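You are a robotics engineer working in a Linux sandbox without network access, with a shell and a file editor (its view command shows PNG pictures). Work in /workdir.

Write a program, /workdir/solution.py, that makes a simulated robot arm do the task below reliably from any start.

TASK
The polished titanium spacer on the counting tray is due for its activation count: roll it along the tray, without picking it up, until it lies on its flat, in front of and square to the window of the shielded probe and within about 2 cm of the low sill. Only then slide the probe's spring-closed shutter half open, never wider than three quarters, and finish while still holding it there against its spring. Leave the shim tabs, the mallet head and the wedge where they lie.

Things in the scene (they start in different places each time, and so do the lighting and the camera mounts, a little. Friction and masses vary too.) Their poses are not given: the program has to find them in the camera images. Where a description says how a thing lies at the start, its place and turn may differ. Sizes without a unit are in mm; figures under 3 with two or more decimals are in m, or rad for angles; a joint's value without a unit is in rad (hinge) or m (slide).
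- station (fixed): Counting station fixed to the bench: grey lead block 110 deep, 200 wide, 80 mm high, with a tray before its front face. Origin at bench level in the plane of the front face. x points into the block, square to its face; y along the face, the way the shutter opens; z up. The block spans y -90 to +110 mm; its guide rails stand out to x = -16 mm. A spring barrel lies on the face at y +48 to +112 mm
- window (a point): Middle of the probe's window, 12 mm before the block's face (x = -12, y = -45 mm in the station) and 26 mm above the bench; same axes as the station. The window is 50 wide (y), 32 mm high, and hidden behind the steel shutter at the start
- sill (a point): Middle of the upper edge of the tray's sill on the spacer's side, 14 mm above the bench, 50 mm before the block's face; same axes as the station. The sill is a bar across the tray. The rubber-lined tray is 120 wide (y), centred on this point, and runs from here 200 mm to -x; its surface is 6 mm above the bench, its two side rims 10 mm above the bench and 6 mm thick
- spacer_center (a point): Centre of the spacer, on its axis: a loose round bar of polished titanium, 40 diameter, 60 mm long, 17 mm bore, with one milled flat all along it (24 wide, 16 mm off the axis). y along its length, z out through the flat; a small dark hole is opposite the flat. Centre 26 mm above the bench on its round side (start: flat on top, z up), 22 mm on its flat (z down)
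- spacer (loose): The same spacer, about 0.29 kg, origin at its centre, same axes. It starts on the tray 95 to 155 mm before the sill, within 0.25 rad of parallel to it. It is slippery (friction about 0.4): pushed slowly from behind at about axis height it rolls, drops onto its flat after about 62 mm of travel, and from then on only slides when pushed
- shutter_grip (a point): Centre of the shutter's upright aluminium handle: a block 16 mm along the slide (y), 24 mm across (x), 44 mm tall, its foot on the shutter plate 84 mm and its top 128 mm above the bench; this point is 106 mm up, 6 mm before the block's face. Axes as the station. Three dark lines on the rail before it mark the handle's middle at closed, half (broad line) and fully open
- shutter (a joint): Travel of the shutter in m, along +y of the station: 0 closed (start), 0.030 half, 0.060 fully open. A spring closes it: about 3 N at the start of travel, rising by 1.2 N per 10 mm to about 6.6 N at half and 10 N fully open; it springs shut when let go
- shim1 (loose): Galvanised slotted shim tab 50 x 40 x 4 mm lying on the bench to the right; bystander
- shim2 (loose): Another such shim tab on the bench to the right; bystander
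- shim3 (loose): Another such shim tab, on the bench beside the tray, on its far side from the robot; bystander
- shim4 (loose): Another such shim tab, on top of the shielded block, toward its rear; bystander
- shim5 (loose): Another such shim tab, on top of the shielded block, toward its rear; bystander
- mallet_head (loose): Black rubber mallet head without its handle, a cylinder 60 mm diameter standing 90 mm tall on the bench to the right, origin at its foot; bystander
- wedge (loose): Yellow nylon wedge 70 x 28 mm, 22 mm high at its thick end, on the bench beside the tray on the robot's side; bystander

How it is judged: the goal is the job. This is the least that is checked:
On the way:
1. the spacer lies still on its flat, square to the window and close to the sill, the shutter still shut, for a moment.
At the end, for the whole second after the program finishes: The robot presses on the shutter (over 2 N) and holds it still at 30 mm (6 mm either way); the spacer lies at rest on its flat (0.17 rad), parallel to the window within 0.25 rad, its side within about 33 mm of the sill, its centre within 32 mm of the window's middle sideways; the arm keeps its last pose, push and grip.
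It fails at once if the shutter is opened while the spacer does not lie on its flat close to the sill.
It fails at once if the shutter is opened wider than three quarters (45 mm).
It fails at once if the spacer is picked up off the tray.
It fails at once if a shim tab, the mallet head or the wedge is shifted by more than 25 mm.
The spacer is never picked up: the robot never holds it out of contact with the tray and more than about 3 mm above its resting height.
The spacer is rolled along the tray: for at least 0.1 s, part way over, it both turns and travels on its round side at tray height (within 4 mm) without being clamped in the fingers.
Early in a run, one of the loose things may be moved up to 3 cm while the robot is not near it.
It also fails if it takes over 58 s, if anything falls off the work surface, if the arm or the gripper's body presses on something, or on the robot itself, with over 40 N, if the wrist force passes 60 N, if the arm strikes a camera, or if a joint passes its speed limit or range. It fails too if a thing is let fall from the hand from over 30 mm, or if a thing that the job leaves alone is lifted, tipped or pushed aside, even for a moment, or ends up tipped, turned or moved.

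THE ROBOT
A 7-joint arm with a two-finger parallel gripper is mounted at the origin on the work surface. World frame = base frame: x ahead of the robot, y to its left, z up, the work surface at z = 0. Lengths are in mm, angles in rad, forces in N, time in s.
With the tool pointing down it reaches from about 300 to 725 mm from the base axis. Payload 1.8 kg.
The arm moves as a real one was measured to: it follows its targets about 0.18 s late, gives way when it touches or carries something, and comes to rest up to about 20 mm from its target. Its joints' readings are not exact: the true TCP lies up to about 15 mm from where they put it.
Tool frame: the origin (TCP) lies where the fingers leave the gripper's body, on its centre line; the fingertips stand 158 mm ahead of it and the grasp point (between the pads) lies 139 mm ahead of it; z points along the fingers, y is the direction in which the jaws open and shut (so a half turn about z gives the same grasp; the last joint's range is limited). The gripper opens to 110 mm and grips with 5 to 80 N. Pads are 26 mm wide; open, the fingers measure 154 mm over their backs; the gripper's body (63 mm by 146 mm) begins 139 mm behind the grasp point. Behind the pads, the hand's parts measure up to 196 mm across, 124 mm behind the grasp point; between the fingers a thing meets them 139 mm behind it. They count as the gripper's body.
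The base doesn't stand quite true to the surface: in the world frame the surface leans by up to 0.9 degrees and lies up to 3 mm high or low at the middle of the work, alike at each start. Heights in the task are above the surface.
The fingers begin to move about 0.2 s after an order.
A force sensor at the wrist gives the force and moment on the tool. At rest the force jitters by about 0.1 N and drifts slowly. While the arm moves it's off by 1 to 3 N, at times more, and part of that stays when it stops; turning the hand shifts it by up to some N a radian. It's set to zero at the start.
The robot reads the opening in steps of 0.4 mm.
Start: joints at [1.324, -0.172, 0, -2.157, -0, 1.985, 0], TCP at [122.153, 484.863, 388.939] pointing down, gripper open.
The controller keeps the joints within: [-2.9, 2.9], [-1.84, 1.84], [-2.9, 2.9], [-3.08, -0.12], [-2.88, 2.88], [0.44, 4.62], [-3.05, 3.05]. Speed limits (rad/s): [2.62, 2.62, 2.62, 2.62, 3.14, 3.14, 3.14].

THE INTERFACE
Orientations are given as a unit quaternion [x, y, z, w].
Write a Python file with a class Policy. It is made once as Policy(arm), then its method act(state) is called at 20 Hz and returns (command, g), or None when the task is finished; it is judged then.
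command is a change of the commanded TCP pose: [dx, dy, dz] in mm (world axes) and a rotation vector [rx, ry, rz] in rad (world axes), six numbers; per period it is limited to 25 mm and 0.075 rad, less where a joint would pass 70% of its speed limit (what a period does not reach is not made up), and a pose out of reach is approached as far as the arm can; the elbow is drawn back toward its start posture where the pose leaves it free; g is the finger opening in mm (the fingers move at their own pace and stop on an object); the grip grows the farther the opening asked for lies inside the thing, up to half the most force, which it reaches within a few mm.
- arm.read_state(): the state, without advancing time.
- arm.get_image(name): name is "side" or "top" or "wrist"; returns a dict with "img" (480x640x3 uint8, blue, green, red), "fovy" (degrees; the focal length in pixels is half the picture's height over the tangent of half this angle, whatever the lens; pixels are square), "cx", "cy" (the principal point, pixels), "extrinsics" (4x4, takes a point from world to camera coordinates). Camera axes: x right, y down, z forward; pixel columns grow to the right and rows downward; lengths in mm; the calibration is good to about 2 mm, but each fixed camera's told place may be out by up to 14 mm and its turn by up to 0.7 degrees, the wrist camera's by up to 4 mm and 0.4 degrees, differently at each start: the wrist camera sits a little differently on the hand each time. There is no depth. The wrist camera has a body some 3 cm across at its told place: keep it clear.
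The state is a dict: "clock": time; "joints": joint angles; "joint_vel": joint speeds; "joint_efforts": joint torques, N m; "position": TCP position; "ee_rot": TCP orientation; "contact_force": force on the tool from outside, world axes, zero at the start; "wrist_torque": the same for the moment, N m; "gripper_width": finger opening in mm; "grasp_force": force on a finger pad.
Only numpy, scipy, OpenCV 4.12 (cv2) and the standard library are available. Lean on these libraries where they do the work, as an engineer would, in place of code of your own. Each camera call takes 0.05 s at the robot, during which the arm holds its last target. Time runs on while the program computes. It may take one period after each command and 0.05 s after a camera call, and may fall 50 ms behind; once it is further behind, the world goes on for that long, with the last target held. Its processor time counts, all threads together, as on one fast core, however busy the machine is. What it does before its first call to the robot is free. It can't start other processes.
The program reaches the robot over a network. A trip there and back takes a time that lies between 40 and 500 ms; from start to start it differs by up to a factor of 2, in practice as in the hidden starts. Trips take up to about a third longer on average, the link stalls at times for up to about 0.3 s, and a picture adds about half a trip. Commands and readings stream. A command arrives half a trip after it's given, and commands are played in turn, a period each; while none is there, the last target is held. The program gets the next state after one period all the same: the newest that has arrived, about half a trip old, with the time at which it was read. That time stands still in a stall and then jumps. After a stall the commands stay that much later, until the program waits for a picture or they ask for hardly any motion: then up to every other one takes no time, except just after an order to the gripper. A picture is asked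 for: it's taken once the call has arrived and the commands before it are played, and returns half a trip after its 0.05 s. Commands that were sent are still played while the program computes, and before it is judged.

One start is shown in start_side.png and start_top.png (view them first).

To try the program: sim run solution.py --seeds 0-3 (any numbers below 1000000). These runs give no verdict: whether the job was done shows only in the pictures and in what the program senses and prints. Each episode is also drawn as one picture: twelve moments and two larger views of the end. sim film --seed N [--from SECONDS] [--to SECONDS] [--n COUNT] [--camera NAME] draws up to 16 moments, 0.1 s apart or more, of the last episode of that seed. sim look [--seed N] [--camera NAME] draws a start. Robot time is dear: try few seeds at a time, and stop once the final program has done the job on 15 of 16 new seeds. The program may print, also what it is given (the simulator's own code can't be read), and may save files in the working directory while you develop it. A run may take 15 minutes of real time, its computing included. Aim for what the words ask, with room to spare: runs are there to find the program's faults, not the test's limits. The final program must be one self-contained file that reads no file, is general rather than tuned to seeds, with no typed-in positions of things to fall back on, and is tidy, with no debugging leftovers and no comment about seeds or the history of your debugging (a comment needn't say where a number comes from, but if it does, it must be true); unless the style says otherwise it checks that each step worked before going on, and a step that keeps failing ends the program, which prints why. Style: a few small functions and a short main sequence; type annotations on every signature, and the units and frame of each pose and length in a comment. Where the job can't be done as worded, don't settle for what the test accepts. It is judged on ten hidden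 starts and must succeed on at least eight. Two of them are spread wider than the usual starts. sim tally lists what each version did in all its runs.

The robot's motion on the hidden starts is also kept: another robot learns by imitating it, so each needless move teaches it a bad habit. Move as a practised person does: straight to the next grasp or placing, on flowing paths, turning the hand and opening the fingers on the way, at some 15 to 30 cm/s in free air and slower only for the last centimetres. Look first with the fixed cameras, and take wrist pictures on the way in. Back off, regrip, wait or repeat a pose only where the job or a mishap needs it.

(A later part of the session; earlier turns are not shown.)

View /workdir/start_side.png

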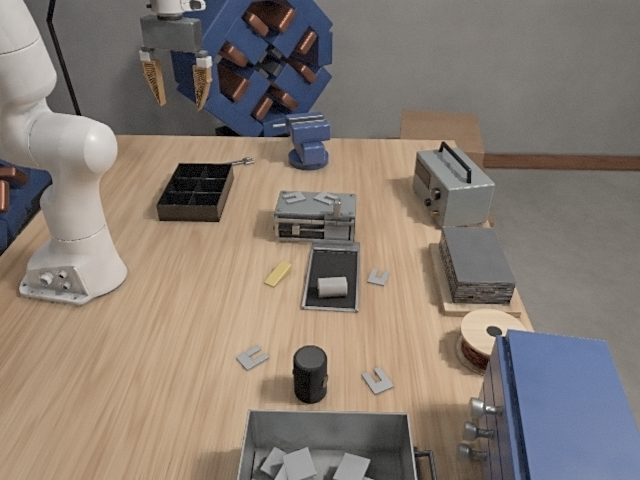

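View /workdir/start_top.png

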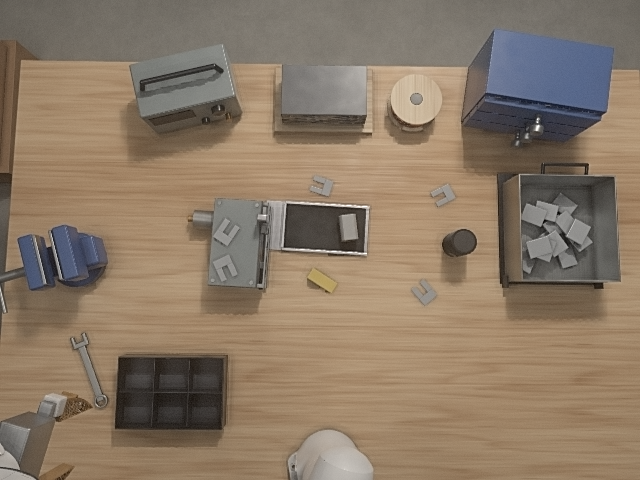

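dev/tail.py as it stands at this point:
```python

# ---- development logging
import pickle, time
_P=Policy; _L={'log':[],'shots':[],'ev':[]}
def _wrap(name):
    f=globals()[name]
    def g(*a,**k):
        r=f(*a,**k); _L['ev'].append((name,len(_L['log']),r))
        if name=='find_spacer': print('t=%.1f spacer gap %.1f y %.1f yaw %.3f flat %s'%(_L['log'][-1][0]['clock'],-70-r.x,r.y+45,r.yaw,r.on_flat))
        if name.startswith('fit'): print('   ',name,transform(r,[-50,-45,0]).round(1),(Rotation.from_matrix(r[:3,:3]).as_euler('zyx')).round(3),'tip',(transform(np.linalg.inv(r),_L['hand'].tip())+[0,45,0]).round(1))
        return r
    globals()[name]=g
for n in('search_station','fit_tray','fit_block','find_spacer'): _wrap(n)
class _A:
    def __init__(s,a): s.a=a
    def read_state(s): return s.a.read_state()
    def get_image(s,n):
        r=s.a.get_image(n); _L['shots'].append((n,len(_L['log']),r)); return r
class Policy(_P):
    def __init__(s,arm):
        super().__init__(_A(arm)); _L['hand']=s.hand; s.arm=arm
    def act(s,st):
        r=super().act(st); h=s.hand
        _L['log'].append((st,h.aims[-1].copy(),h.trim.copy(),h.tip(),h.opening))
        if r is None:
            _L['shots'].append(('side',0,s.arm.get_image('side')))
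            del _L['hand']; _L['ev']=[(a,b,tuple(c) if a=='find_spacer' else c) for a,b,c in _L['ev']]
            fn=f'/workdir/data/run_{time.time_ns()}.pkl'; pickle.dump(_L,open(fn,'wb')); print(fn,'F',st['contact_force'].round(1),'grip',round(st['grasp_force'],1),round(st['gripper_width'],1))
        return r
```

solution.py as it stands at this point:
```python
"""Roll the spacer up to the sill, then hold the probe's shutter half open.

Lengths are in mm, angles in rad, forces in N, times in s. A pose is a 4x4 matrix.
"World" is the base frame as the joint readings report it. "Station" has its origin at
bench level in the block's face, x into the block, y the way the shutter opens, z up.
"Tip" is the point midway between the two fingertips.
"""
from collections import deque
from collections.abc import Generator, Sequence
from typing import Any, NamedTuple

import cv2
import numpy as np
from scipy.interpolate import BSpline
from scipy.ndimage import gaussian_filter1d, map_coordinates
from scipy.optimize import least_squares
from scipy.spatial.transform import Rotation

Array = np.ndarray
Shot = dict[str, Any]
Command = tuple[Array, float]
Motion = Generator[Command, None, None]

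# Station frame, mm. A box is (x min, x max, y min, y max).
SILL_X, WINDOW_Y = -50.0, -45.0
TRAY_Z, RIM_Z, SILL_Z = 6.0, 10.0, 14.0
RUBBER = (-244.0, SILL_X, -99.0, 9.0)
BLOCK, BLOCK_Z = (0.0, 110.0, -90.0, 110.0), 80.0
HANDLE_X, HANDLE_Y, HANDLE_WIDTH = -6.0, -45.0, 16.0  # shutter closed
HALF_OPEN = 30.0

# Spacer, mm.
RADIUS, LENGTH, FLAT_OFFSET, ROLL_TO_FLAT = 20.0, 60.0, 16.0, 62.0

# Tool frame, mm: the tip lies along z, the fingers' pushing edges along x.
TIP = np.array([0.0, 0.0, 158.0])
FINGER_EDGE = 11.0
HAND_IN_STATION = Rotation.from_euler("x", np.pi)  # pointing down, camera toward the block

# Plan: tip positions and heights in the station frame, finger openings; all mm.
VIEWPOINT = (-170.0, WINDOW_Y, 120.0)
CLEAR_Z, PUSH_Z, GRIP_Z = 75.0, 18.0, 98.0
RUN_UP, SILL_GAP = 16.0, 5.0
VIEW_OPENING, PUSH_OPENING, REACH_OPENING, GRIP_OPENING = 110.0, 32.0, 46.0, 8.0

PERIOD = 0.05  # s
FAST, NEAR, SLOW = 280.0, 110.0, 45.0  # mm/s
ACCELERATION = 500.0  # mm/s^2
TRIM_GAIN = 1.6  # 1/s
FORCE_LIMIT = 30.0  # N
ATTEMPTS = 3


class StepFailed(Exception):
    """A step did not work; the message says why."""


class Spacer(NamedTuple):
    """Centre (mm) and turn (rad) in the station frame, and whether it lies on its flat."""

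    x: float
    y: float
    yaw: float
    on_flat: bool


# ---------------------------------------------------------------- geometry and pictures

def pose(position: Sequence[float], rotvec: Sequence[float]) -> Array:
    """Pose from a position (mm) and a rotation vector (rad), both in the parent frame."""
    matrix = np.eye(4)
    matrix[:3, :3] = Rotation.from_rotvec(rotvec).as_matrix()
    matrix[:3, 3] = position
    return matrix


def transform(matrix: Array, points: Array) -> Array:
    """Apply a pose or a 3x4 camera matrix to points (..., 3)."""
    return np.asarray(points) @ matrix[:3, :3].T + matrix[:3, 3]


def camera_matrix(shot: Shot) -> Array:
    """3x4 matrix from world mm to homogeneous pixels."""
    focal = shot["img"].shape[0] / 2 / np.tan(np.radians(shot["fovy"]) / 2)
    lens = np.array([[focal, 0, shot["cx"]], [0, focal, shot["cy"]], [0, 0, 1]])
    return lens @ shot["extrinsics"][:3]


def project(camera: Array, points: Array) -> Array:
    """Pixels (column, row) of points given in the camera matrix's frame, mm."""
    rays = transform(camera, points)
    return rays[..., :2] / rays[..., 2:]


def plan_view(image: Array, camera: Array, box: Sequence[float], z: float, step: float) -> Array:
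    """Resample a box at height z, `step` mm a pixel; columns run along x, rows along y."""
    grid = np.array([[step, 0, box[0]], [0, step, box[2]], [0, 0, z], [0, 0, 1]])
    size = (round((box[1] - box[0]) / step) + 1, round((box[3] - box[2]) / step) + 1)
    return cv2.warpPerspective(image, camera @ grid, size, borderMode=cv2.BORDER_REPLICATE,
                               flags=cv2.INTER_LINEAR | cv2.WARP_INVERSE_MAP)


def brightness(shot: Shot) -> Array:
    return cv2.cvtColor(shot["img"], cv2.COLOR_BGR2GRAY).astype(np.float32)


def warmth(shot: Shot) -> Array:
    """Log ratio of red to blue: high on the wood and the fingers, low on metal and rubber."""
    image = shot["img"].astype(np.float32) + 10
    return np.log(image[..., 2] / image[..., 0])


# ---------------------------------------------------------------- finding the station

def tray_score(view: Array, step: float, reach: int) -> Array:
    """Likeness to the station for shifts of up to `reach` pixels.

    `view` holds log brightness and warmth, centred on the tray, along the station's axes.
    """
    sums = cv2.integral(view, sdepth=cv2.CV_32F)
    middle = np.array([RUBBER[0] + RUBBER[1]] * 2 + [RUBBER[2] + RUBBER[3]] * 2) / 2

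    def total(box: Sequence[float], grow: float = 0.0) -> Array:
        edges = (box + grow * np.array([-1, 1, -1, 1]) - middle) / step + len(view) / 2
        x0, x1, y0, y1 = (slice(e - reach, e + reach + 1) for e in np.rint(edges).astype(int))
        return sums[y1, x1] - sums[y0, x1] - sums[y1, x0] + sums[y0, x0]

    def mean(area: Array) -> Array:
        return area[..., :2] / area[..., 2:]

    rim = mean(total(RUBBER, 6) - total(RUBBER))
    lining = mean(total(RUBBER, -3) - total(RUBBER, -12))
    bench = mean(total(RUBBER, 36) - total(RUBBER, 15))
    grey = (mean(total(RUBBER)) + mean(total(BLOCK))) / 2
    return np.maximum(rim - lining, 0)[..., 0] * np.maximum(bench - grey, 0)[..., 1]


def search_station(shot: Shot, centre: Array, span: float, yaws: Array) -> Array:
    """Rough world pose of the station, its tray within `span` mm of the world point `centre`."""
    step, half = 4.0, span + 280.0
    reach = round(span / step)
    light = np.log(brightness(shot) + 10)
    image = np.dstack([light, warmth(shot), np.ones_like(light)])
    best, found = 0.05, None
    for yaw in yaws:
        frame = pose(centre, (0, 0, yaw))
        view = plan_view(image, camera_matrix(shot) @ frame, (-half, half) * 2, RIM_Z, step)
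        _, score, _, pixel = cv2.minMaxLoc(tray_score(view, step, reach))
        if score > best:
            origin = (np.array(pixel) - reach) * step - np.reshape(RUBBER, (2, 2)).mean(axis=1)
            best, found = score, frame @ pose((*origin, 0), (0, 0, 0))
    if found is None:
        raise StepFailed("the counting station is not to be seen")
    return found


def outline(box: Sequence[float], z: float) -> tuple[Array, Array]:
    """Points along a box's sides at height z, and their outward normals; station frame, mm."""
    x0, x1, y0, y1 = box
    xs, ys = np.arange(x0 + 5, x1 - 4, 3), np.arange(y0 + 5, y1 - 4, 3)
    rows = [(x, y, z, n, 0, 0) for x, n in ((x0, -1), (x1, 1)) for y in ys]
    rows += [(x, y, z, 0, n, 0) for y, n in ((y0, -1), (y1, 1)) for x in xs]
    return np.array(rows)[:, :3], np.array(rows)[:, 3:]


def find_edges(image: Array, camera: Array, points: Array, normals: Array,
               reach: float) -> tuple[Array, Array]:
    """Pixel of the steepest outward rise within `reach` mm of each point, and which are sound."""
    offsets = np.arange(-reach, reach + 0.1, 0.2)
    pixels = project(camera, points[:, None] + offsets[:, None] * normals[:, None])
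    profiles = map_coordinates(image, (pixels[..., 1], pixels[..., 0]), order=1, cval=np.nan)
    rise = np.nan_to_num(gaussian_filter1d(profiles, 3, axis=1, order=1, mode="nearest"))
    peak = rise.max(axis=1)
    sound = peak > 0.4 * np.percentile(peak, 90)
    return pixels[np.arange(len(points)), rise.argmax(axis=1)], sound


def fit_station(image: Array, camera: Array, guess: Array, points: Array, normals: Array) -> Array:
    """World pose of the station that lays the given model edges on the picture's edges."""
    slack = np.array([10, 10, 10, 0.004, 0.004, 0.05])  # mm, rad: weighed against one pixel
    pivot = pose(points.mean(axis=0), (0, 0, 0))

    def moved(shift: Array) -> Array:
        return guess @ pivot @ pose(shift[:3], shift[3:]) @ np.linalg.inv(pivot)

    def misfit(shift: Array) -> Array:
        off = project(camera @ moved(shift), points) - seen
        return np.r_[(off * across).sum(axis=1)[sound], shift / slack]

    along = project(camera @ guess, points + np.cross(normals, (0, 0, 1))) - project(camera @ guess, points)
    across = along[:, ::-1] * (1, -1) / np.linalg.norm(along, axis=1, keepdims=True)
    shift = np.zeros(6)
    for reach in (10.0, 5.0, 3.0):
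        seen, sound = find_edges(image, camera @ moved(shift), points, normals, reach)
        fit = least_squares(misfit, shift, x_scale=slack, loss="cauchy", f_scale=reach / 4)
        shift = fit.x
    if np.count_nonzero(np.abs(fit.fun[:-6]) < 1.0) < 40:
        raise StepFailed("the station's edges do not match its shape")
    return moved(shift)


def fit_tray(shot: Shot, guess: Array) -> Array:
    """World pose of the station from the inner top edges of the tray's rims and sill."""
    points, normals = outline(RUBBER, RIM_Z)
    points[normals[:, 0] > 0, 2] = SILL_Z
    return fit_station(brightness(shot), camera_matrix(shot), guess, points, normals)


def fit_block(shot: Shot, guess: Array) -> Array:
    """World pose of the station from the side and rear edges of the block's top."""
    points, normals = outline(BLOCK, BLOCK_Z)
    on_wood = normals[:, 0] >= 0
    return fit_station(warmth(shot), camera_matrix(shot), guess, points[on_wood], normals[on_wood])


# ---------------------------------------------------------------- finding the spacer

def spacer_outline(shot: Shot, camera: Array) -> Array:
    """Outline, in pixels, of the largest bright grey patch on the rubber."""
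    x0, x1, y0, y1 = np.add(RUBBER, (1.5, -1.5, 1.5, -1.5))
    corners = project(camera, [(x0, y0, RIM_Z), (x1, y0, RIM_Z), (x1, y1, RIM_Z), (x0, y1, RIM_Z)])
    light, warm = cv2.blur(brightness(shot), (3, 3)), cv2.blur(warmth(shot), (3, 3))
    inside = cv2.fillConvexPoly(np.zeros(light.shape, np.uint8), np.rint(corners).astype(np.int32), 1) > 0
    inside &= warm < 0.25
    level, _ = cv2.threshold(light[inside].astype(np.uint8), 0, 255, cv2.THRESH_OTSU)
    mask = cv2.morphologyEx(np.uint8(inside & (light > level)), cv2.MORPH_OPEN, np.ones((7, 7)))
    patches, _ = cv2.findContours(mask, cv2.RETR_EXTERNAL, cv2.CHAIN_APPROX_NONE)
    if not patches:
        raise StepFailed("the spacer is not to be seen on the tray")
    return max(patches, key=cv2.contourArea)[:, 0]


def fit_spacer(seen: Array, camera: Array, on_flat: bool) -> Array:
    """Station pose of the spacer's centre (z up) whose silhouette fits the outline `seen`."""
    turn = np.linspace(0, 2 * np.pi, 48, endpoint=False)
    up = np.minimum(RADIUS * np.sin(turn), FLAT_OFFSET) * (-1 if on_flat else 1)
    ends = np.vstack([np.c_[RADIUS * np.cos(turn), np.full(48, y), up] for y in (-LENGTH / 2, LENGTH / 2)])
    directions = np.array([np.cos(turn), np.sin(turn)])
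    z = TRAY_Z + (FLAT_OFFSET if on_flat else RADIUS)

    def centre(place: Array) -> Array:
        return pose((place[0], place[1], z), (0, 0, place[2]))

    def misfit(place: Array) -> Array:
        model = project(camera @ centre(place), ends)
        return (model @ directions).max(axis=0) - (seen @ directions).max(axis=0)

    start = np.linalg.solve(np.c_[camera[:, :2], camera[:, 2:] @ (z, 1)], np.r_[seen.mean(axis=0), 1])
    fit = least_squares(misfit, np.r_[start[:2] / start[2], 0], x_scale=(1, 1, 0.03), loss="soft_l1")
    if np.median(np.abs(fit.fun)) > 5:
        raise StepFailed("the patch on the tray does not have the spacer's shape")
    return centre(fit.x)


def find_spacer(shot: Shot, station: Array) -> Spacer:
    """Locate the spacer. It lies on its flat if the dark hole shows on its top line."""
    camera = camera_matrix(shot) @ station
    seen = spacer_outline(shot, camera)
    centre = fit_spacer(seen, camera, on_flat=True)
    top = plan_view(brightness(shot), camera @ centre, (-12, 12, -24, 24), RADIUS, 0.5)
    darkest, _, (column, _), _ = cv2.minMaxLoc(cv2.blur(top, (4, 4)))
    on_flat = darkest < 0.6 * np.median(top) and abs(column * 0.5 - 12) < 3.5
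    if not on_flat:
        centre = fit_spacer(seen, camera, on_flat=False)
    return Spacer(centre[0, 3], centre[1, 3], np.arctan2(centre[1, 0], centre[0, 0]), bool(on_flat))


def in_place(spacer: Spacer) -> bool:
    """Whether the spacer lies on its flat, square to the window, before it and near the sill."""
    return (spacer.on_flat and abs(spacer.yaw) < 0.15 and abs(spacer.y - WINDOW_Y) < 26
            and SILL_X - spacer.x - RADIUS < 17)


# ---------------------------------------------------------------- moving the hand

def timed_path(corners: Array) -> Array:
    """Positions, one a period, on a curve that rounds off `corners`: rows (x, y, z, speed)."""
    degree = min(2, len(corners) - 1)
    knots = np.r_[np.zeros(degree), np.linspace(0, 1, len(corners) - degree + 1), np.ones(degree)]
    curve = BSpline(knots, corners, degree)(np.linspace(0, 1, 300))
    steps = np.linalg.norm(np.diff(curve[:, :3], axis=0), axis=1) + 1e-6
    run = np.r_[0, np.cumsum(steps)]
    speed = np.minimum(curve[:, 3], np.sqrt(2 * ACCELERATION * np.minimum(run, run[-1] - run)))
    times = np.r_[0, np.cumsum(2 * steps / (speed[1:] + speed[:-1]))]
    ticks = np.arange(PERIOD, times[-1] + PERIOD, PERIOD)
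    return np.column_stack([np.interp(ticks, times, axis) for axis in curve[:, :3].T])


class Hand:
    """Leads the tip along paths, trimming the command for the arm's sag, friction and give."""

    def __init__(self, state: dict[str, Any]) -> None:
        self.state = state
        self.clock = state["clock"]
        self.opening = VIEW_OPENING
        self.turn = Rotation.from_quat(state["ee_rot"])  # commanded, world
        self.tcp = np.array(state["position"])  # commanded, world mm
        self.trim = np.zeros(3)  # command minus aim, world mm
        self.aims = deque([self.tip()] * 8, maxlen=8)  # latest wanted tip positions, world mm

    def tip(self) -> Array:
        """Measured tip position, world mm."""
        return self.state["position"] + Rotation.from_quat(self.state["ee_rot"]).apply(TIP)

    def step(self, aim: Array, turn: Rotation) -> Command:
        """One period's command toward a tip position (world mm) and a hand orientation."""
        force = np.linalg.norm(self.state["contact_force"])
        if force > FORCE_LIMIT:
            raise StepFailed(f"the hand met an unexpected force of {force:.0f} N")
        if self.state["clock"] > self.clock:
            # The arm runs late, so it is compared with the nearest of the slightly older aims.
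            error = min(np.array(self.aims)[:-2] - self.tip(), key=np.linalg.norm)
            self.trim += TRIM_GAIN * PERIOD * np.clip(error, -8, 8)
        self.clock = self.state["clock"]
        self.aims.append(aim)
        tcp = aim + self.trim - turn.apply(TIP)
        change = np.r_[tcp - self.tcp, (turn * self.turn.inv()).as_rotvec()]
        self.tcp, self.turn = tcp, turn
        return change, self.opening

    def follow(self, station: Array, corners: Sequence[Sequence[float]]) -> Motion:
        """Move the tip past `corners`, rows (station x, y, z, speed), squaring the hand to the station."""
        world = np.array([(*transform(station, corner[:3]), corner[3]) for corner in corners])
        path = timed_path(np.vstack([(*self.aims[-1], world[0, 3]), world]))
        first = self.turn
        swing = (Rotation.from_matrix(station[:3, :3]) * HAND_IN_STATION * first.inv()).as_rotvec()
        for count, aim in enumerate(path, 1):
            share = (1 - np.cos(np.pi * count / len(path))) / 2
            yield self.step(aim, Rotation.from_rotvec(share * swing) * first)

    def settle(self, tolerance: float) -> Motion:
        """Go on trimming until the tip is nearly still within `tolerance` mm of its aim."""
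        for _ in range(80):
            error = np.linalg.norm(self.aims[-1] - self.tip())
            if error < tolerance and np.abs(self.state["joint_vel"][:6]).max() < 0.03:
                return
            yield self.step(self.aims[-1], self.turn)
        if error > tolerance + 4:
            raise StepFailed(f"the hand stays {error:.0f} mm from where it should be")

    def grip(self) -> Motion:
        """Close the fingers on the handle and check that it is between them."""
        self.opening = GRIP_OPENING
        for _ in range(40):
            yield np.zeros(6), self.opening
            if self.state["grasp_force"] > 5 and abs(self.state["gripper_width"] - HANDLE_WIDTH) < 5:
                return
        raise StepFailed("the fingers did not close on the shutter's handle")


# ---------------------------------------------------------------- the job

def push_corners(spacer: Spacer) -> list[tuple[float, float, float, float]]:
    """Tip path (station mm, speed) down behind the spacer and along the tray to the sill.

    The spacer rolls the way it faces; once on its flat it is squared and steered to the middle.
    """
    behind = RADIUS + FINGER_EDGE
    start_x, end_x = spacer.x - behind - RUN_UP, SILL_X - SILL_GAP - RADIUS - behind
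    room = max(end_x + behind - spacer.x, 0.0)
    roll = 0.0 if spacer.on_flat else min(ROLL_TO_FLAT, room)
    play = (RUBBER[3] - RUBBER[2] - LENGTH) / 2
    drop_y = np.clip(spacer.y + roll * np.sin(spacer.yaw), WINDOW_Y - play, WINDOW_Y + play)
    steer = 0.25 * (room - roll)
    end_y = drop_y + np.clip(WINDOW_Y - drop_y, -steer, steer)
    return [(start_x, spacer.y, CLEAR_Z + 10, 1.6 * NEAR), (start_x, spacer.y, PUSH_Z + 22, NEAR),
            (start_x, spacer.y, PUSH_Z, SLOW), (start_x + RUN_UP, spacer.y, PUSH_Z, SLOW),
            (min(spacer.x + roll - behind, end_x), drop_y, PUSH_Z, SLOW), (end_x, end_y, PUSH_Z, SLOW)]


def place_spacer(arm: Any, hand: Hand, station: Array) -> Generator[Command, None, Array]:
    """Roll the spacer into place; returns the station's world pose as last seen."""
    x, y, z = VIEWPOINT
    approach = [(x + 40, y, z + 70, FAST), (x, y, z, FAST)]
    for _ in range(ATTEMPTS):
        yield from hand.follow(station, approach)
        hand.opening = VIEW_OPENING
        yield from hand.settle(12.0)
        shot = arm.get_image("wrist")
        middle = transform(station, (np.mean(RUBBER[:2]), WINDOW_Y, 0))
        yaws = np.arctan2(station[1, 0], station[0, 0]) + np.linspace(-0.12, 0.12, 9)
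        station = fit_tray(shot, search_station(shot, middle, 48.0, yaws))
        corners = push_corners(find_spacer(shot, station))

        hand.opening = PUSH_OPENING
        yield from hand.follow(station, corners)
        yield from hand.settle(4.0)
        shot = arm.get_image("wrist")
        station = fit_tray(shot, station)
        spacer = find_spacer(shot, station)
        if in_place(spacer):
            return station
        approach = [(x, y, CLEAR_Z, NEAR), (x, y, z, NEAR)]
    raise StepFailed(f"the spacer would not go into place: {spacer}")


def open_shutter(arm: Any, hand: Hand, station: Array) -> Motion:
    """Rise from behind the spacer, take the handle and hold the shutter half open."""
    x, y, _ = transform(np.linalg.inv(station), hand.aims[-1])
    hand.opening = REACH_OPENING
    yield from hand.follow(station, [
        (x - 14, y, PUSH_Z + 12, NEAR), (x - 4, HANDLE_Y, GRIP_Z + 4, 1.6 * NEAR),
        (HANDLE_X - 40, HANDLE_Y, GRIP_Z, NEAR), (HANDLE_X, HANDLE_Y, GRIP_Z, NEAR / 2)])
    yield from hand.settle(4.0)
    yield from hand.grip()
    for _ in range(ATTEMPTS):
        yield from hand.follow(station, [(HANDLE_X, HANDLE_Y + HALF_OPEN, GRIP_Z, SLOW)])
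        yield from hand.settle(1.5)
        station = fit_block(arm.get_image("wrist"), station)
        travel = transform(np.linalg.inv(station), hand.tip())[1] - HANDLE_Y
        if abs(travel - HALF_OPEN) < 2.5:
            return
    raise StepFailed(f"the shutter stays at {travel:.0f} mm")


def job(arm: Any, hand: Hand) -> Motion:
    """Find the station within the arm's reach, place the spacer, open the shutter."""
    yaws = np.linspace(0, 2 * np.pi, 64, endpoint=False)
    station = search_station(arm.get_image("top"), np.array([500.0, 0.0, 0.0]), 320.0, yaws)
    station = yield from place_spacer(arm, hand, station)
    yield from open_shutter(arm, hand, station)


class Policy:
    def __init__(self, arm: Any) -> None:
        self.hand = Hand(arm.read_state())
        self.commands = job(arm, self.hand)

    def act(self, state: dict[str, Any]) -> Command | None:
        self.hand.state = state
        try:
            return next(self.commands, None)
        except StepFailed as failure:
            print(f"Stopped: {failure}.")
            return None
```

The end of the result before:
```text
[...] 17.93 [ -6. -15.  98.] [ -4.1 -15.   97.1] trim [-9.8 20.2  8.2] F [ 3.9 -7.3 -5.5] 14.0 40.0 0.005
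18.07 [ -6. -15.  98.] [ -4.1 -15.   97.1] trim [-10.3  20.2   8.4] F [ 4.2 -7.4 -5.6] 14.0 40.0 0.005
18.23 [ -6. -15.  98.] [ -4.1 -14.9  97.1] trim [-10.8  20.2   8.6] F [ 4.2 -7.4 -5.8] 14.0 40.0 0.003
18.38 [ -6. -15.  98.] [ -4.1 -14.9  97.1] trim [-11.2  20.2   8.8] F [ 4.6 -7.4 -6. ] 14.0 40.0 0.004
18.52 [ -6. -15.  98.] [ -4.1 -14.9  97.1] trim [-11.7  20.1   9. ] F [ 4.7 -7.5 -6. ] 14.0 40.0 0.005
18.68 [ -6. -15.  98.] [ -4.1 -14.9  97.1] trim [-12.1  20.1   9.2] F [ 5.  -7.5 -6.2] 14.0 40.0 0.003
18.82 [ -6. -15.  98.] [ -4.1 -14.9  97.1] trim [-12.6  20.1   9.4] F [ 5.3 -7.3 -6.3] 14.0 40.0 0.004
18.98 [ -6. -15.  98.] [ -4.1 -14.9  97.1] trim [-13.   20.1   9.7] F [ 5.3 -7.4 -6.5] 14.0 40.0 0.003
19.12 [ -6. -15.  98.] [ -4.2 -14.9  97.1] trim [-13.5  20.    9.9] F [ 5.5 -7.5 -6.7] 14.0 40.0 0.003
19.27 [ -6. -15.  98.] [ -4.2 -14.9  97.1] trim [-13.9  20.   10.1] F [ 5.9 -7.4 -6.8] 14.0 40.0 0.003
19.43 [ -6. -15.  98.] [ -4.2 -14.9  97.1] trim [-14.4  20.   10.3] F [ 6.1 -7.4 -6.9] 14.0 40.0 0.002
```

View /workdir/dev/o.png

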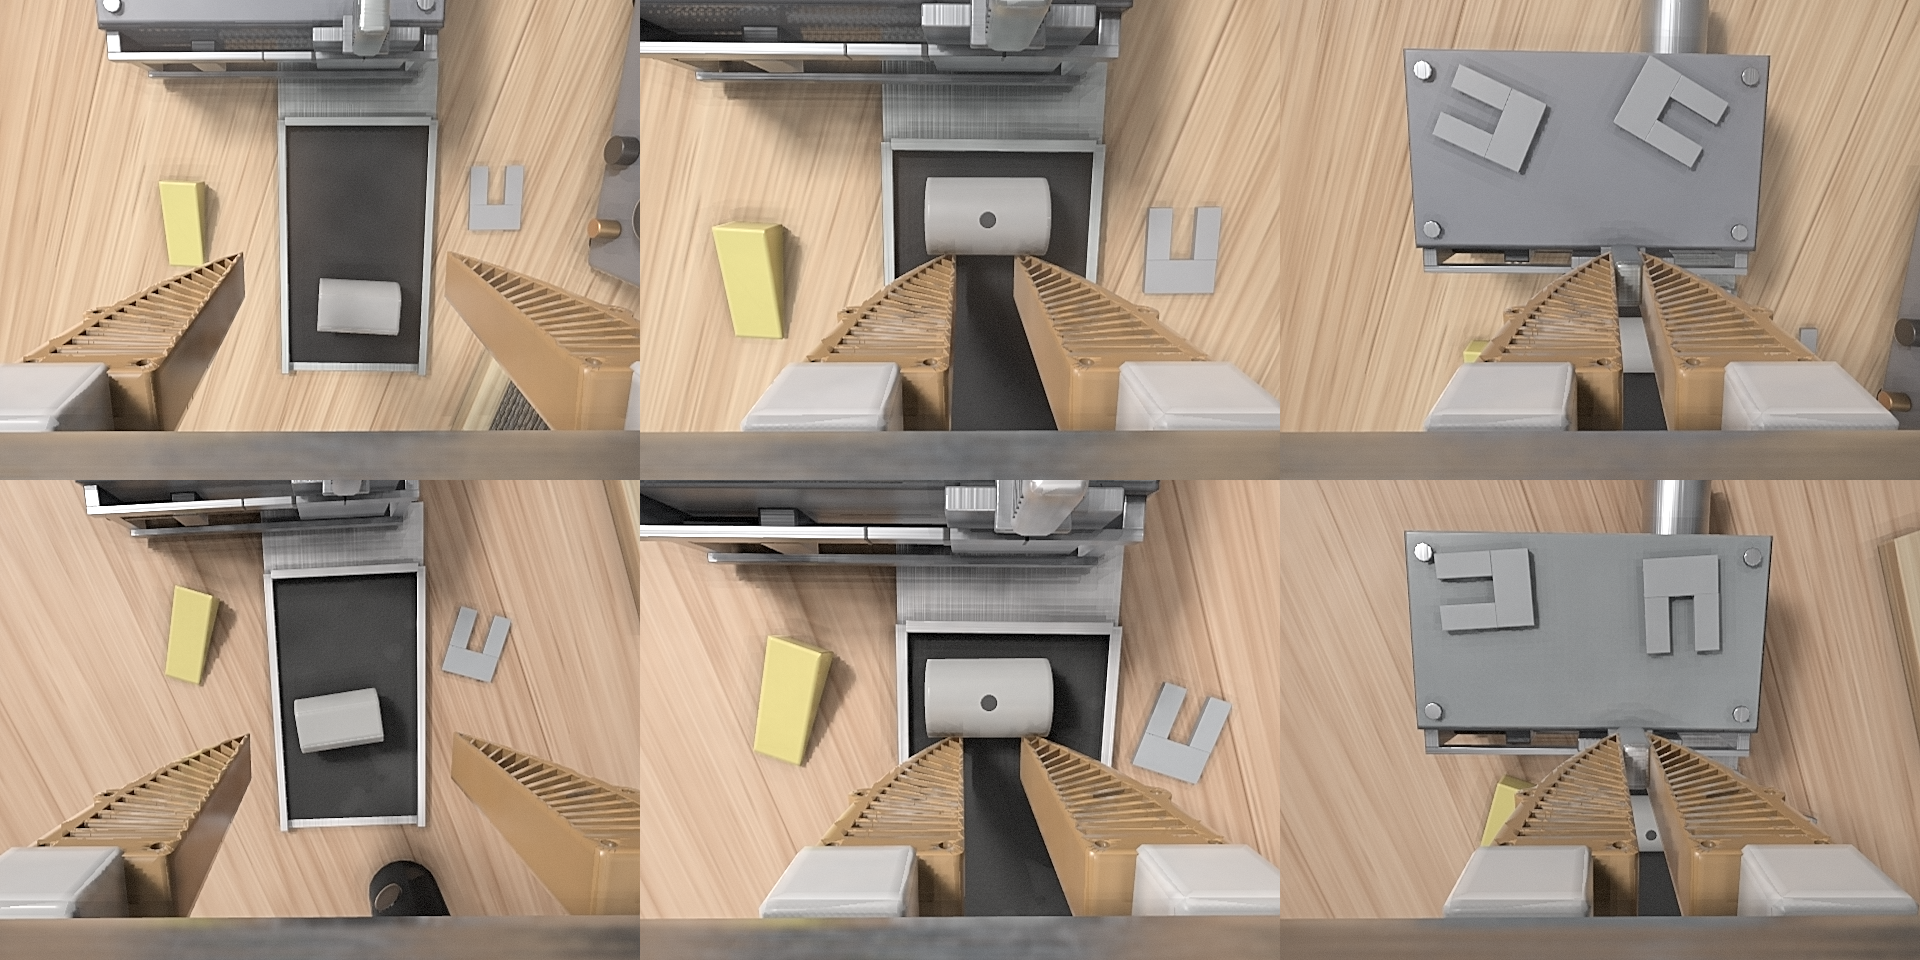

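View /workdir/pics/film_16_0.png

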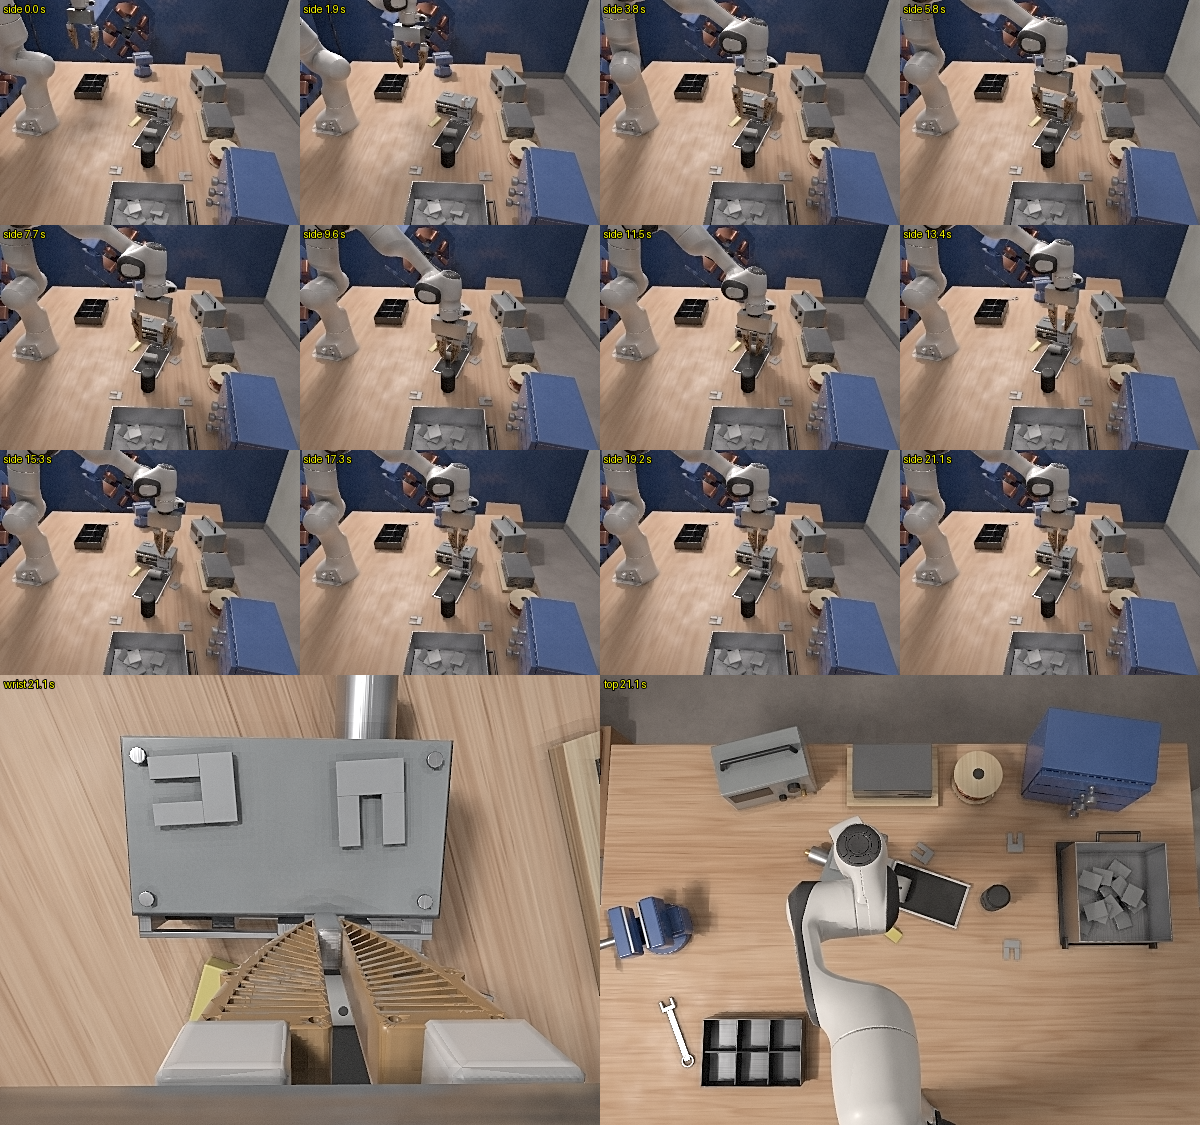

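```bash
cd /workdir; cat > dev/t4.py <<'E'
import sys; sys.path.insert(0,'.')
import pickle,glob
from solution import *
np.set_printoptions(precision=1,suppress=True,linewidth=200)
O=[]
for f in sorted(glob.glob('data/run_*')):
    L=pickle.load(open(f,'rb'))
    W=[(k,c) for n,k,c in L['shots'] if n=='wrist']
    S=[e[2] for e in L['ev'] if e[0] in('fit_tray','fit_block')]
    def pv(c,S,box,z,ys):
        v=plan_view(c['img'],camera_matrix(c)@S,box,z,.125)
        for y in ys: r=int((y-box[2])*8); v[r,::6]=(0,0,255)
        return v
    O.append(np.hstack([pv(W[1][1],S[1],(-30,10,-65,25),76,(-45,-15,15)),pv(W[0][1],S[0],(-30,10,-65,25),76,(-45,-15,15)),pv(W[2][1],S[2],(-30,20,-60,30),105,(-23,-7))]))
    k,c=W[1]; st=L['log'][k][0]; H=pose(st['position'],Rotation.from_quat(st['ee_rot']).as_rotvec()); w=st['gripper_width']
    P=np.array([(x,s*w/2,158) for s in(-1,1) for x in range(-8,7,2)],float); N=np.array([(0,s,0) for s in(-1,1) for x in range(-8,7,2)],float)
    C=camera_matrix(c)@H; seen,ok=find_edges(warmth(c),C,P,N,7); print((seen-project(C,P))[:,0],ok)
cv2.imwrite('dev/o.png',np.hstack(O))
E
python3 dev/t4.py
```

View /workdir/dev/o.png

```text
[-2.9 -2.9 -2.6 -2.9 -2.9 -5.9 -8.4 -8.5 -7.3 -7.3 -6.9 -6.9 -7.3 -7.3  8.8 -7.4] [ True  True  True  True  True  True  True  True  True  True  True  True  True  True  True  True]
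[  4.7   5.1   4.7   5.5   5.5 -11.   -0.7  -0.7   0.    0.    0.   -0.4  -0.4  -0.7  -0.4  -2.9] [False False False  True  True  True  True  True  True  True  True  True  True  True  True False]
```

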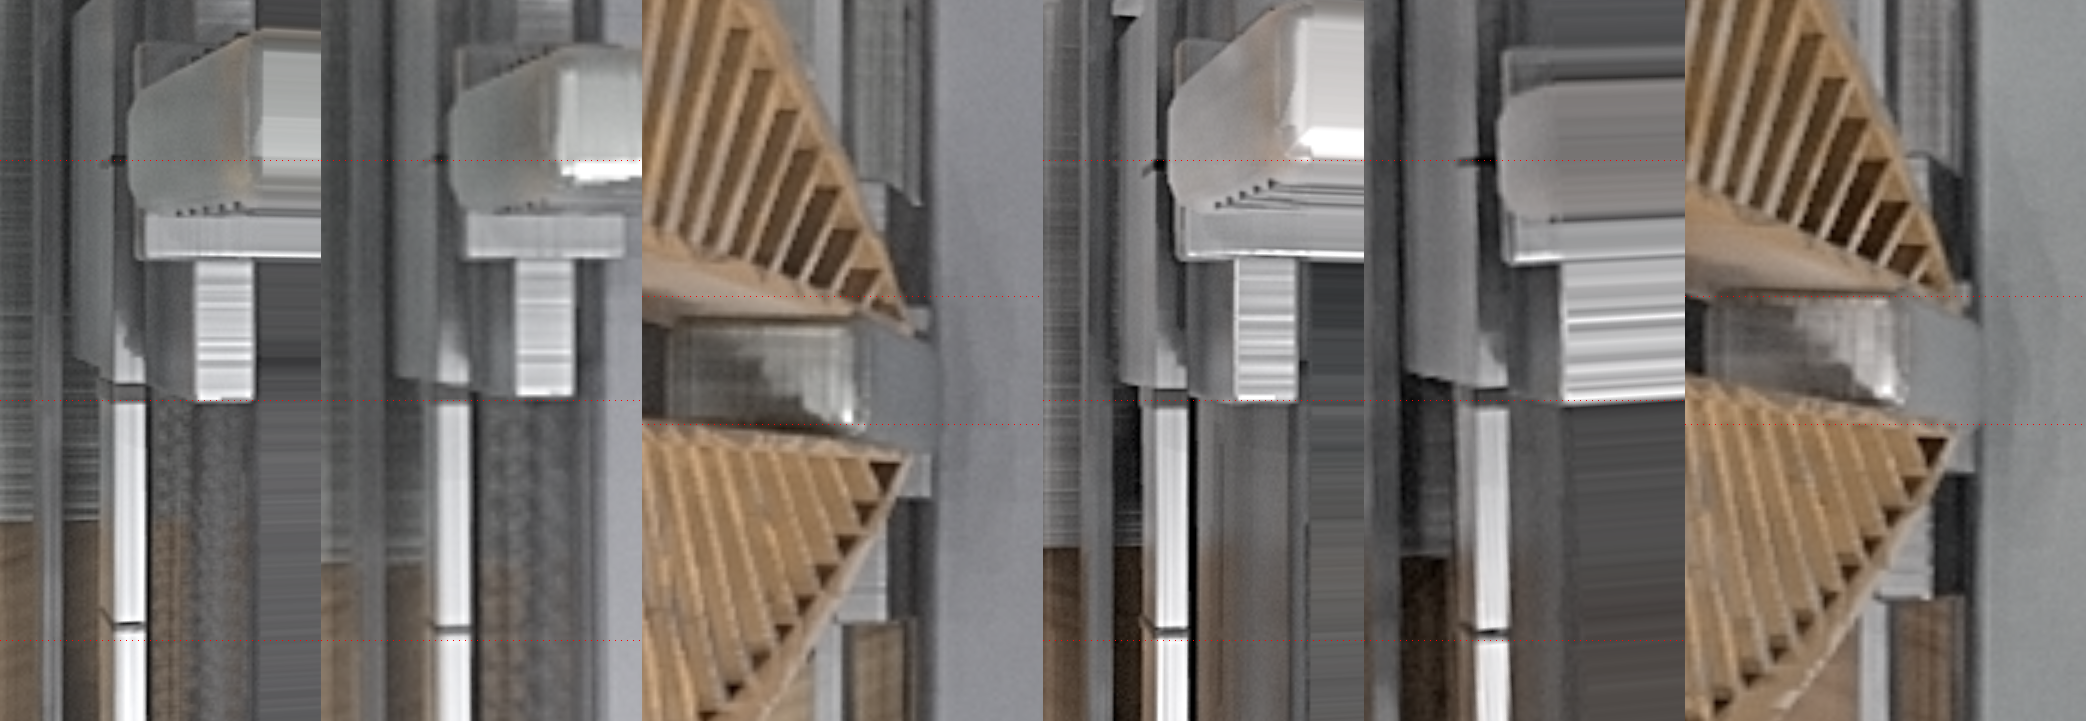

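```bash
cd /workdir; python3 - <<'E'
s=open('solution.py').read()
a=s.index("class Hand:"); b=s.index("class Policy:")
s=s[:a]+'''class Hand:
    """Leads the tip along paths, trimming the command for the arm's sag, friction and give."""

    def __init__(self, arm: Any) -> None:
        self.arm = arm
        self.state = arm.read_state()
        self.fresh, self.speed = False, 0.0  # whether the state is new; tip speed, mm/s
        self.opening = VIEW_OPENING  # commanded, mm
        self.turn = Rotation.from_quat(self.state["ee_rot"])  # commanded, world
        self.tcp = np.array(self.state["position"])  # commanded, world mm
        self.trim = np.zeros(3)  # commanded tip minus aim, world mm
        self.freedom = np.eye(3)  # projects onto the world directions the tip is free to move in
        self.aims = deque([self.tip()] * 8, maxlen=8)  # latest wanted tip positions, world mm

    def tool(self) -> Array:
        """Measured world pose of the tool."""
        return pose(self.state["position"], Rotation.from_quat(self.state["ee_rot"]).as_rotvec())

    def tip(self) -> Array:
        """Measured tip position, world mm."""
        return transform(self.tool(), TIP)

    def sense(self, state: dict[str, Any]) -> None:
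        before, elapsed = self.tip(), state["clock"] - self.state["clock"]
        self.state, self.fresh = state, elapsed > 0
        if self.fresh:
            self.speed = np.linalg.norm(self.tip() - before) / elapsed

    def look(self, camera: str) -> Shot:
        shot = self.arm.get_image(camera)
        self.sense(self.arm.read_state())
        return shot

    def step(self, aim: Array, turn: Rotation) -> Command:
        """One period's command toward a tip position (mm) and a hand orientation, world frame."""
        force = np.linalg.norm(self.state["contact_force"])
        if force > FORCE_LIMIT:
            raise StepFailed(f"the hand met an unexpected force of {force:.0f} N")
        if self.fresh:
            # The arm runs late, so it is compared with the nearest of the slightly older aims.
            error = min(np.array(self.aims)[:-2] - self.tip(), key=np.linalg.norm)
            self.trim += TRIM_GAIN * PERIOD * self.freedom @ np.clip(error, -8, 8)
        self.aims.append(aim)
        tcp = aim + self.trim - turn.apply(TIP)
        change = np.r_[tcp - self.tcp, (turn * self.turn.inv()).as_rotvec()]
        self.tcp, self.turn = tcp, turn
        return change, self.opening

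    def follow(self, station: Array, corners: Sequence[Corner], lean: float = 0.0) -> Motion:
        """Move the tip past `corners`, squaring the hand to the station on the way.

        The command gains a lead of `lean` mm in the direction of travel, to meet a known load.
        """
        world = np.array([(*transform(station, corner[:3]), corner[3]) for corner in corners])
        path = timed_path(np.vstack([(*self.aims[-1], world[0, 3]), world]))
        heading = self.freedom @ (path[-1] - self.aims[-1])
        first = self.turn
        swing = (Rotation.from_matrix(station[:3, :3]) * HAND_IN_STATION * first.inv()).as_rotvec()
        for count, aim in enumerate(path, 1):
            self.trim += lean / len(path) * heading / max(np.linalg.norm(heading), 1.0)
            share = (1 - np.cos(np.pi * count / len(path))) / 2
            yield self.step(aim, Rotation.from_rotvec(share * swing) * first)

    def arrive(self, tolerance: float, speed: float) -> Motion:
        """Go on trimming until the tip is within `tolerance` mm of its aim and under `speed` mm/s."""
        for _ in range(60):
            error = np.linalg.norm(self.freedom @ (self.aims[-1] - self.tip()))
            if error < tolerance and self.speed < speed:
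                return
            yield self.step(self.aims[-1], self.turn)
        if error > tolerance + 4:
            raise StepFailed(f"the hand stays {error:.0f} mm from where it should be")

    def holds_handle(self) -> bool:
        return self.state["grasp_force"] > 5 and abs(self.state["gripper_width"] - HANDLE_WIDTH) < 5

    def grip_handle(self) -> Motion:
        self.opening = GRIP_OPENING
        for _ in range(40):
            yield self.step(self.aims[-1], self.turn)
            if self.holds_handle():
                return
        raise StepFailed("the fingers did not close on the shutter's handle")


def align_to_fingers(shot: Shot, hand: Hand, station: Array) -> Array:
    """Take the wrist camera's sideways mounting error, shown by the fingertips, out of a world pose."""
    camera, warm = camera_matrix(shot) @ hand.tool(), cv2.blur(warmth(shot), (3, 3))
    reach, step = 7.0, 0.25
    offsets = []
    for side in (-1, 1):
        y = side * hand.state["gripper_width"] / 2
        view = plan_view(warm, camera, (-4, FINGER_EDGE + 4, y - reach, y + reach), TIP[2], step)
        rows, columns = np.nonzero(view >= (view.min() + view.max()) / 2)
        offsets.append(rows[np.argmax(columns - side * rows)] * step - reach)
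    return pose(-np.mean(offsets) * hand.tool()[:3, 1], (0, 0, 0)) @ station


# ---------------------------------------------------------------- the job

def push_corners(spacer: Spacer) -> list[Corner]:
    """Tip path down behind the spacer and along the tray to the sill.

    The spacer rolls the way it faces; once on its flat it is squared and steered to the middle.
    """
    behind = RADIUS + FINGER_EDGE
    start_x, end_x = spacer.x - behind - RUN_UP, SILL_X - SILL_GAP - RADIUS - behind
    room = max(end_x + behind - spacer.x, 0.0)
    roll = 0.0 if spacer.on_flat else min(ROLL_TO_FLAT, room)
    play = (RUBBER[3] - RUBBER[2] - LENGTH) / 2
    drop_y = np.clip(spacer.y + roll * np.sin(spacer.yaw), WINDOW_Y - play, WINDOW_Y + play)
    steer = 0.25 * (room - roll)
    end_y = drop_y + np.clip(WINDOW_Y - drop_y, -steer, steer)
    return [(start_x, spacer.y, CLEAR_Z, BRISK), (start_x, spacer.y, PUSH_Z + 22, NEAR),
            (start_x, spacer.y, PUSH_Z, SLOW), (start_x + RUN_UP, spacer.y, PUSH_Z, SLOW),
            (end_x - room + roll, drop_y, PUSH_Z, SLOW), (end_x, end_y, PUSH_Z, SLOW)]


def leave_corners(hand: Hand, station: Array) -> list[Corner]:
    """Tip path that eases off the spacer and rises, so as not to drag it."""
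    x, y, _ = transform(np.linalg.inv(station), hand.aims[-1])
    return [(x - 26, y, PUSH_Z, NEAR), (x - 22, y, CLEAR_Z - 30, BRISK)]


def place_spacer(hand: Hand, station: Array) -> Generator[Command, None, Array]:
    """Roll the spacer into place; returns the station's world pose as last seen."""
    x, y, z = VIEWPOINT
    yield from hand.follow(station, [(x + 40, y, z + 70, FAST), (x, y, z, FAST)])
    for _ in range(ATTEMPTS):
        yield from hand.arrive(15.0, 25.0)
        shot = hand.look("wrist")
        middle = transform(station, (np.mean(RUBBER[:2]), WINDOW_Y, 0))
        yaws = np.arctan2(station[1, 0], station[0, 0]) + np.linspace(-0.12, 0.12, 9)
        station = fit_tray(shot, search_station(shot, middle, 48.0, yaws))
        spacer = find_spacer(shot, station)
        if spacer is None:
            continue

        hand.opening = PUSH_OPENING
        yield from hand.follow(station, push_corners(spacer))
        yield from hand.arrive(8.0, 20.0)
        shot = hand.look("wrist")
        station = fit_tray(shot, station)
        spacer = find_spacer(shot, station)
        if spacer is not None and in_place(spacer):
            return align_to_fingers(shot, hand, station)

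        yield from hand.follow(station, leave_corners(hand, station))
        hand.opening = VIEW_OPENING
        yield from hand.follow(station, [(x, y, z, BRISK)])
    raise StepFailed(f"the spacer could not be put in place; the last look found {spacer}")


def open_shutter(hand: Hand, station: Array) -> Motion:
    """Rise from behind the spacer, take the handle and hold the shutter half open."""
    hand.opening = REACH_OPENING
    yield from hand.follow(station, leave_corners(hand, station) + [
        (HANDLE_X - 100, HANDLE_Y, GRIP_Z, BRISK), (HANDLE_X - 40, HANDLE_Y, GRIP_Z, BRISK),
        (HANDLE_X, HANDLE_Y, GRIP_Z, NEAR / 2)])
    yield from hand.arrive(7.0, 70.0)
    yield from hand.grip_handle()
    hand.freedom = np.outer(station[:3, 1], station[:3, 1])
    for attempt in range(ATTEMPTS):
        half_open = (HANDLE_X, HANDLE_Y + HALF_OPEN, GRIP_Z, SLOW)
        yield from hand.follow(station, [half_open], lean=0.0 if attempt else SPRING_LEAN)
        yield from hand.arrive(1.5, 5.0)
        shot = hand.look("wrist")
        if not hand.holds_handle():
            raise StepFailed("the shutter's handle slipped from the fingers")
        station = align_to_fingers(shot, hand, fit_block(shot, station))
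        travel = transform(np.linalg.inv(station), hand.tip())[1] - HANDLE_Y
        if abs(travel - HALF_OPEN) < 3.0:
            return
    raise StepFailed(f"the shutter stays open by {travel:.0f} mm")


def job(hand: Hand) -> Motion:
    """Find the station anywhere on the bench ahead, place the spacer, open the shutter."""
    yaws = np.linspace(0, 2 * np.pi, 64, endpoint=False)
    station = search_station(hand.look("top"), np.array([500.0, 0.0, 0.0]), 340.0, yaws)
    station = yield from place_spacer(hand, station)
    yield from open_shutter(hand, station)


class Policy:
    def __init__(self, arm: Any) -> None:
        self.hand = Hand(arm)
        self.commands = job(self.hand)

    def act(self, state: dict[str, Any]) -> Command | None:
        self.hand.sense(state)
        try:
            return next(self.commands, None)
        except StepFailed as failure:
            print(f"Stopped: {failure}.")
            return None
'''
def R(a,b):
    global s
    assert a in s,a
    s=s.replace(a,b)
R("Command = tuple[Array, float]\n","Corner = tuple[float, float, float, float]  # station x, y, z in mm, and speed in mm/s\nCommand = tuple[Array, float]\n")
R("FINGER_EDGE = 11.0","FINGER_EDGE = 10.0")
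R("75.0, 18.0, 98.0","85.0, 19.0, 98.0")
R("RUN_UP, SILL_GAP = 16.0, 5.0\n","RUN_UP, SILL_GAP = 16.0, 1.0\nSPRING_LEAN = 10.0  # part of what the arm gives way under the shutter's spring\n")
R("FAST, NEAR, SLOW = 280.0, 110.0, 45.0","FAST, BRISK, NEAR, SLOW = 280.0, 180.0, 110.0, 45.0")
R('''camera: Array) -> Array:
    """Outline, in pixels, of the largest bright grey patch on the rubber."""''','''camera: Array) -> Array | None:
    """Outline, in pixels, of the largest bright grey patch on the rubber, if there is one."""''')
R('''    if not patches:
        raise StepFailed("the spacer is not to be seen on the tray")
    return max(patches, key=cv2.contourArea)[:, 0]''','''    return max(patches, key=cv2.contourArea)[:, 0] if patches else None''')
R('''on_flat: bool) -> Array:
    """Station pose of the spacer's centre (z up) whose silhouette fits the outline `seen`."""''','''on_flat: bool) -> tuple[Array, float]:
    """Station pose of the spacer's centre (z up) that best fits an outline, and the misfit in pixels."""''')
R('''    if np.median(np.abs(fit.fun)) > 5:
        raise StepFailed("the patch on the tray does not have the spacer's shape")
    return centre(fit.x)''','''    return centre(fit.x), np.median(np.abs(fit.fun))''')
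R("station: Array) -> Spacer:","station: Array) -> Spacer | None:")
R('''    centre = fit_spacer(seen, camera, on_flat=True)
''','''    if seen is None:
        return None
    centre, _ = fit_spacer(seen, camera, on_flat=True)
''')
R('''    if not on_flat:
        centre = fit_spacer(seen, camera, on_flat=False)
''','''    centre, misfit = fit_spacer(seen, camera, on_flat)
    if misfit > 5:
        return None
''')
R("darkest < 0.6 *","darkest < 0.75 *")
open('solution.py','w').write(s)
t=open('dev/tail.py').read()
t=t.replace("if name.startswith('fit'):","if name.startswith('fit') or name[0]=='a':").replace("'find_spacer'): _wrap","'find_spacer','align_to_fingers'): _wrap").replace("if name=='find_spacer': print","if name=='find_spacer' and r: print").replace("if a=='find_spacer' else","if a=='find_spacer' and c else")
open('dev/tail.py','w').write(t)
E
cat solution.py dev/tail.py > dev/dbg.py; sim run dev/dbg.py --seeds 2-5
```

```text
seed 2: ran (13.81 s, 0.31 s of it while the program computed)
  peaks (forces smoothed over 0.04 s; joint_speed as a share of its limit): {'wrist_N': 7.24, 'joint_speed': 0.24}
  printed:
        fit_tray [633.7  86.2   5.5] [ 1.277 -0.006  0.016] tip [-141.3    0.4  112.2]
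    t=3.6 spacer gap 99.1 y 4.6 yaw -0.213 flat False
        fit_tray [633.1  89.    5.2] [ 1.277 -0.006  0.015] tip [-108.3   -3.6   18.6]
    t=7.7 spacer gap 9.5 y -0.8 yaw 0.010 flat True
        align_to_fingers [633.4  88.9   5.2] [ 1.277 -0.006  0.015] tip [-108.4   -3.2   18.6]
        fit_block [634.4  88.8   0.7] [ 1.278e+00 -1.000e-03 -5.000e-03] tip [ -3.6  30.  101.6]
        align_to_fingers [633.   89.2   0.7] [ 1.278e+00 -1.000e-03 -5.000e-03] tip [ -3.6  28.5 101.7]
    /workdir/data/run_1799216439332173529.pkl F [ 7.3 -1.1 -2. ] grip 40.0 14.0
seed 3: ran (14.62 s, 0.21 s of it while the program computed)
  peaks (forces smoothed over 0.04 s; joint_speed as a share of its limit): {'wrist_N': 7.66, 'joint_speed': 0.27}
  printed:
        fit_tray [621.3 105.2   6.2] [ 1.622 -0.     0.006] tip [-157.7   -4.1  111.1]
    t=3.9 spacer gap 130.1 y -2.1 yaw -0.159 flat False
        fit_tray [621.5 108.5   7.1] [ 1.625 -0.     0.006] tip [-104.6    1.2   17.7]
    t=8.8 spacer gap 3.2 y 0.9 yaw 0.009 flat True
        align_to_fingers [620.3 108.4   7.2] [ 1.625 -0.     0.006] tip [-1.046e+02  1.000e-01  1.770e+01]
        fit_block [622.8 107.5   4.4] [ 1.623 -0.003 -0.013] tip [ -2.2  31.3 101.8]
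        align_to_fingers [621.8 107.4   4.4] [ 1.623 -0.003 -0.013] tip [ -2.2  30.3 101.8]
    /workdir/data/run_1799216439167073958.pkl F [ 6.7  2.7 -1.9] grip 40.0 14.0
seed 4: ran (19.17 s, 0.3 s of it while the program computed)
  peaks (forces smoothed over 0.04 s; joint_speed as a share of its limit): {'wrist_N': 8.92, 'joint_speed': 0.24}
  printed:
        fit_tray [5.894e+02 5.600e+01 5.000e-01] [ 1.277e+00 -1.000e-02  1.000e-03] tip [-155.7   21.6  117.2]
    t=3.6 spacer gap 102.0 y -2.9 yaw -0.137 flat False
        fit_tray [589.5  58.7   2.1] [ 1.278e+00 -1.000e-02  1.000e-03] tip [-99.7  -3.4  18.5]
        fit_tray [589.4  55.7   0. ] [ 1.275 -0.002 -0.   ] tip [-165.1    3.8  119.9]
    t=10.1 spacer gap 1.2 y -0.1 yaw -0.013 flat True
        fit_tray [589.4  58.2   1.8] [ 1.278 -0.002 -0.   ] tip [-105.    -1.6   19. ]
        fit_tray [589.4  55.4  -0. ] [ 1.275e+00 -1.000e-03  0.000e+00] tip [-165.7   -1.6  121.6]
    t=14.0 spacer gap 1.3 y 0.0 yaw -0.014 flat True
        fit_tray [589.4  58.2   1.9] [ 1.278e+00 -1.000e-03 -0.000e+00] tip [-106.    -0.8   19.5]
    Stopped: the spacer could not be put in place; the last look found None.
    /workdir/data/run_1799216449074860202.pkl F [ 0.6 -0.5  0.3] grip 0.0 110.0
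seed 5: ran (19.63 s, 0.23 s of it while the program computed)
  peaks (forces smoothed over 0.04 s; joint_speed as a share of its limit): {'wrist_N': 2.98, 'joint_speed': 0.21}
  printed:
        fit_tray [587.5 204.1   4.5] [ 1.413 -0.019  0.012] tip [-155.7    8.6  113.7]
    t=3.2 spacer gap 133.1 y -2.8 yaw -0.218 flat False
        fit_tray [586.5 206.9   5.4] [ 1.414 -0.019  0.012] tip [-106.1   -2.2   17.5]
        fit_tray [587.7 204.5   3.1] [ 1.413 -0.02  -0.002] tip [-168.3    4.5  115.7]
    t=10.4 spacer gap 2.2 y -0.4 yaw -0.017 flat True
        fit_tray [586.7 206.6   4.8] [ 1.414 -0.02  -0.002] tip [-106.3   -1.1   20.3]
        fit_tray [587.8 204.6   3.3] [ 1.412e+00 -1.300e-02 -1.000e-03] tip [-168.5    3.8  116.8]
    t=14.4 spacer gap 2.0 y -0.4 yaw -0.016 flat True
        fit_tray [586.7 206.6   4.9] [ 1.414e+00 -1.300e-02 -1.000e-03] tip [-106.    -0.9   18.1]
    Stopped: the spacer could not be put in place; the last look found None.
    /workdir/data/run_1799216450078708236.pkl F [ 0.3 -0.8  1.4] grip 0.0 110.0
seed 2 drawn, picture: /workdir/pics/film_20_2.png
seed 3 drawn, picture: /workdir/pics/film_20_3.png
seed 4 drawn, picture: /workdir/pics/film_20_4.png
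seed 5 drawn, picture: /workdir/pics/film_20_5.png
4 run
```

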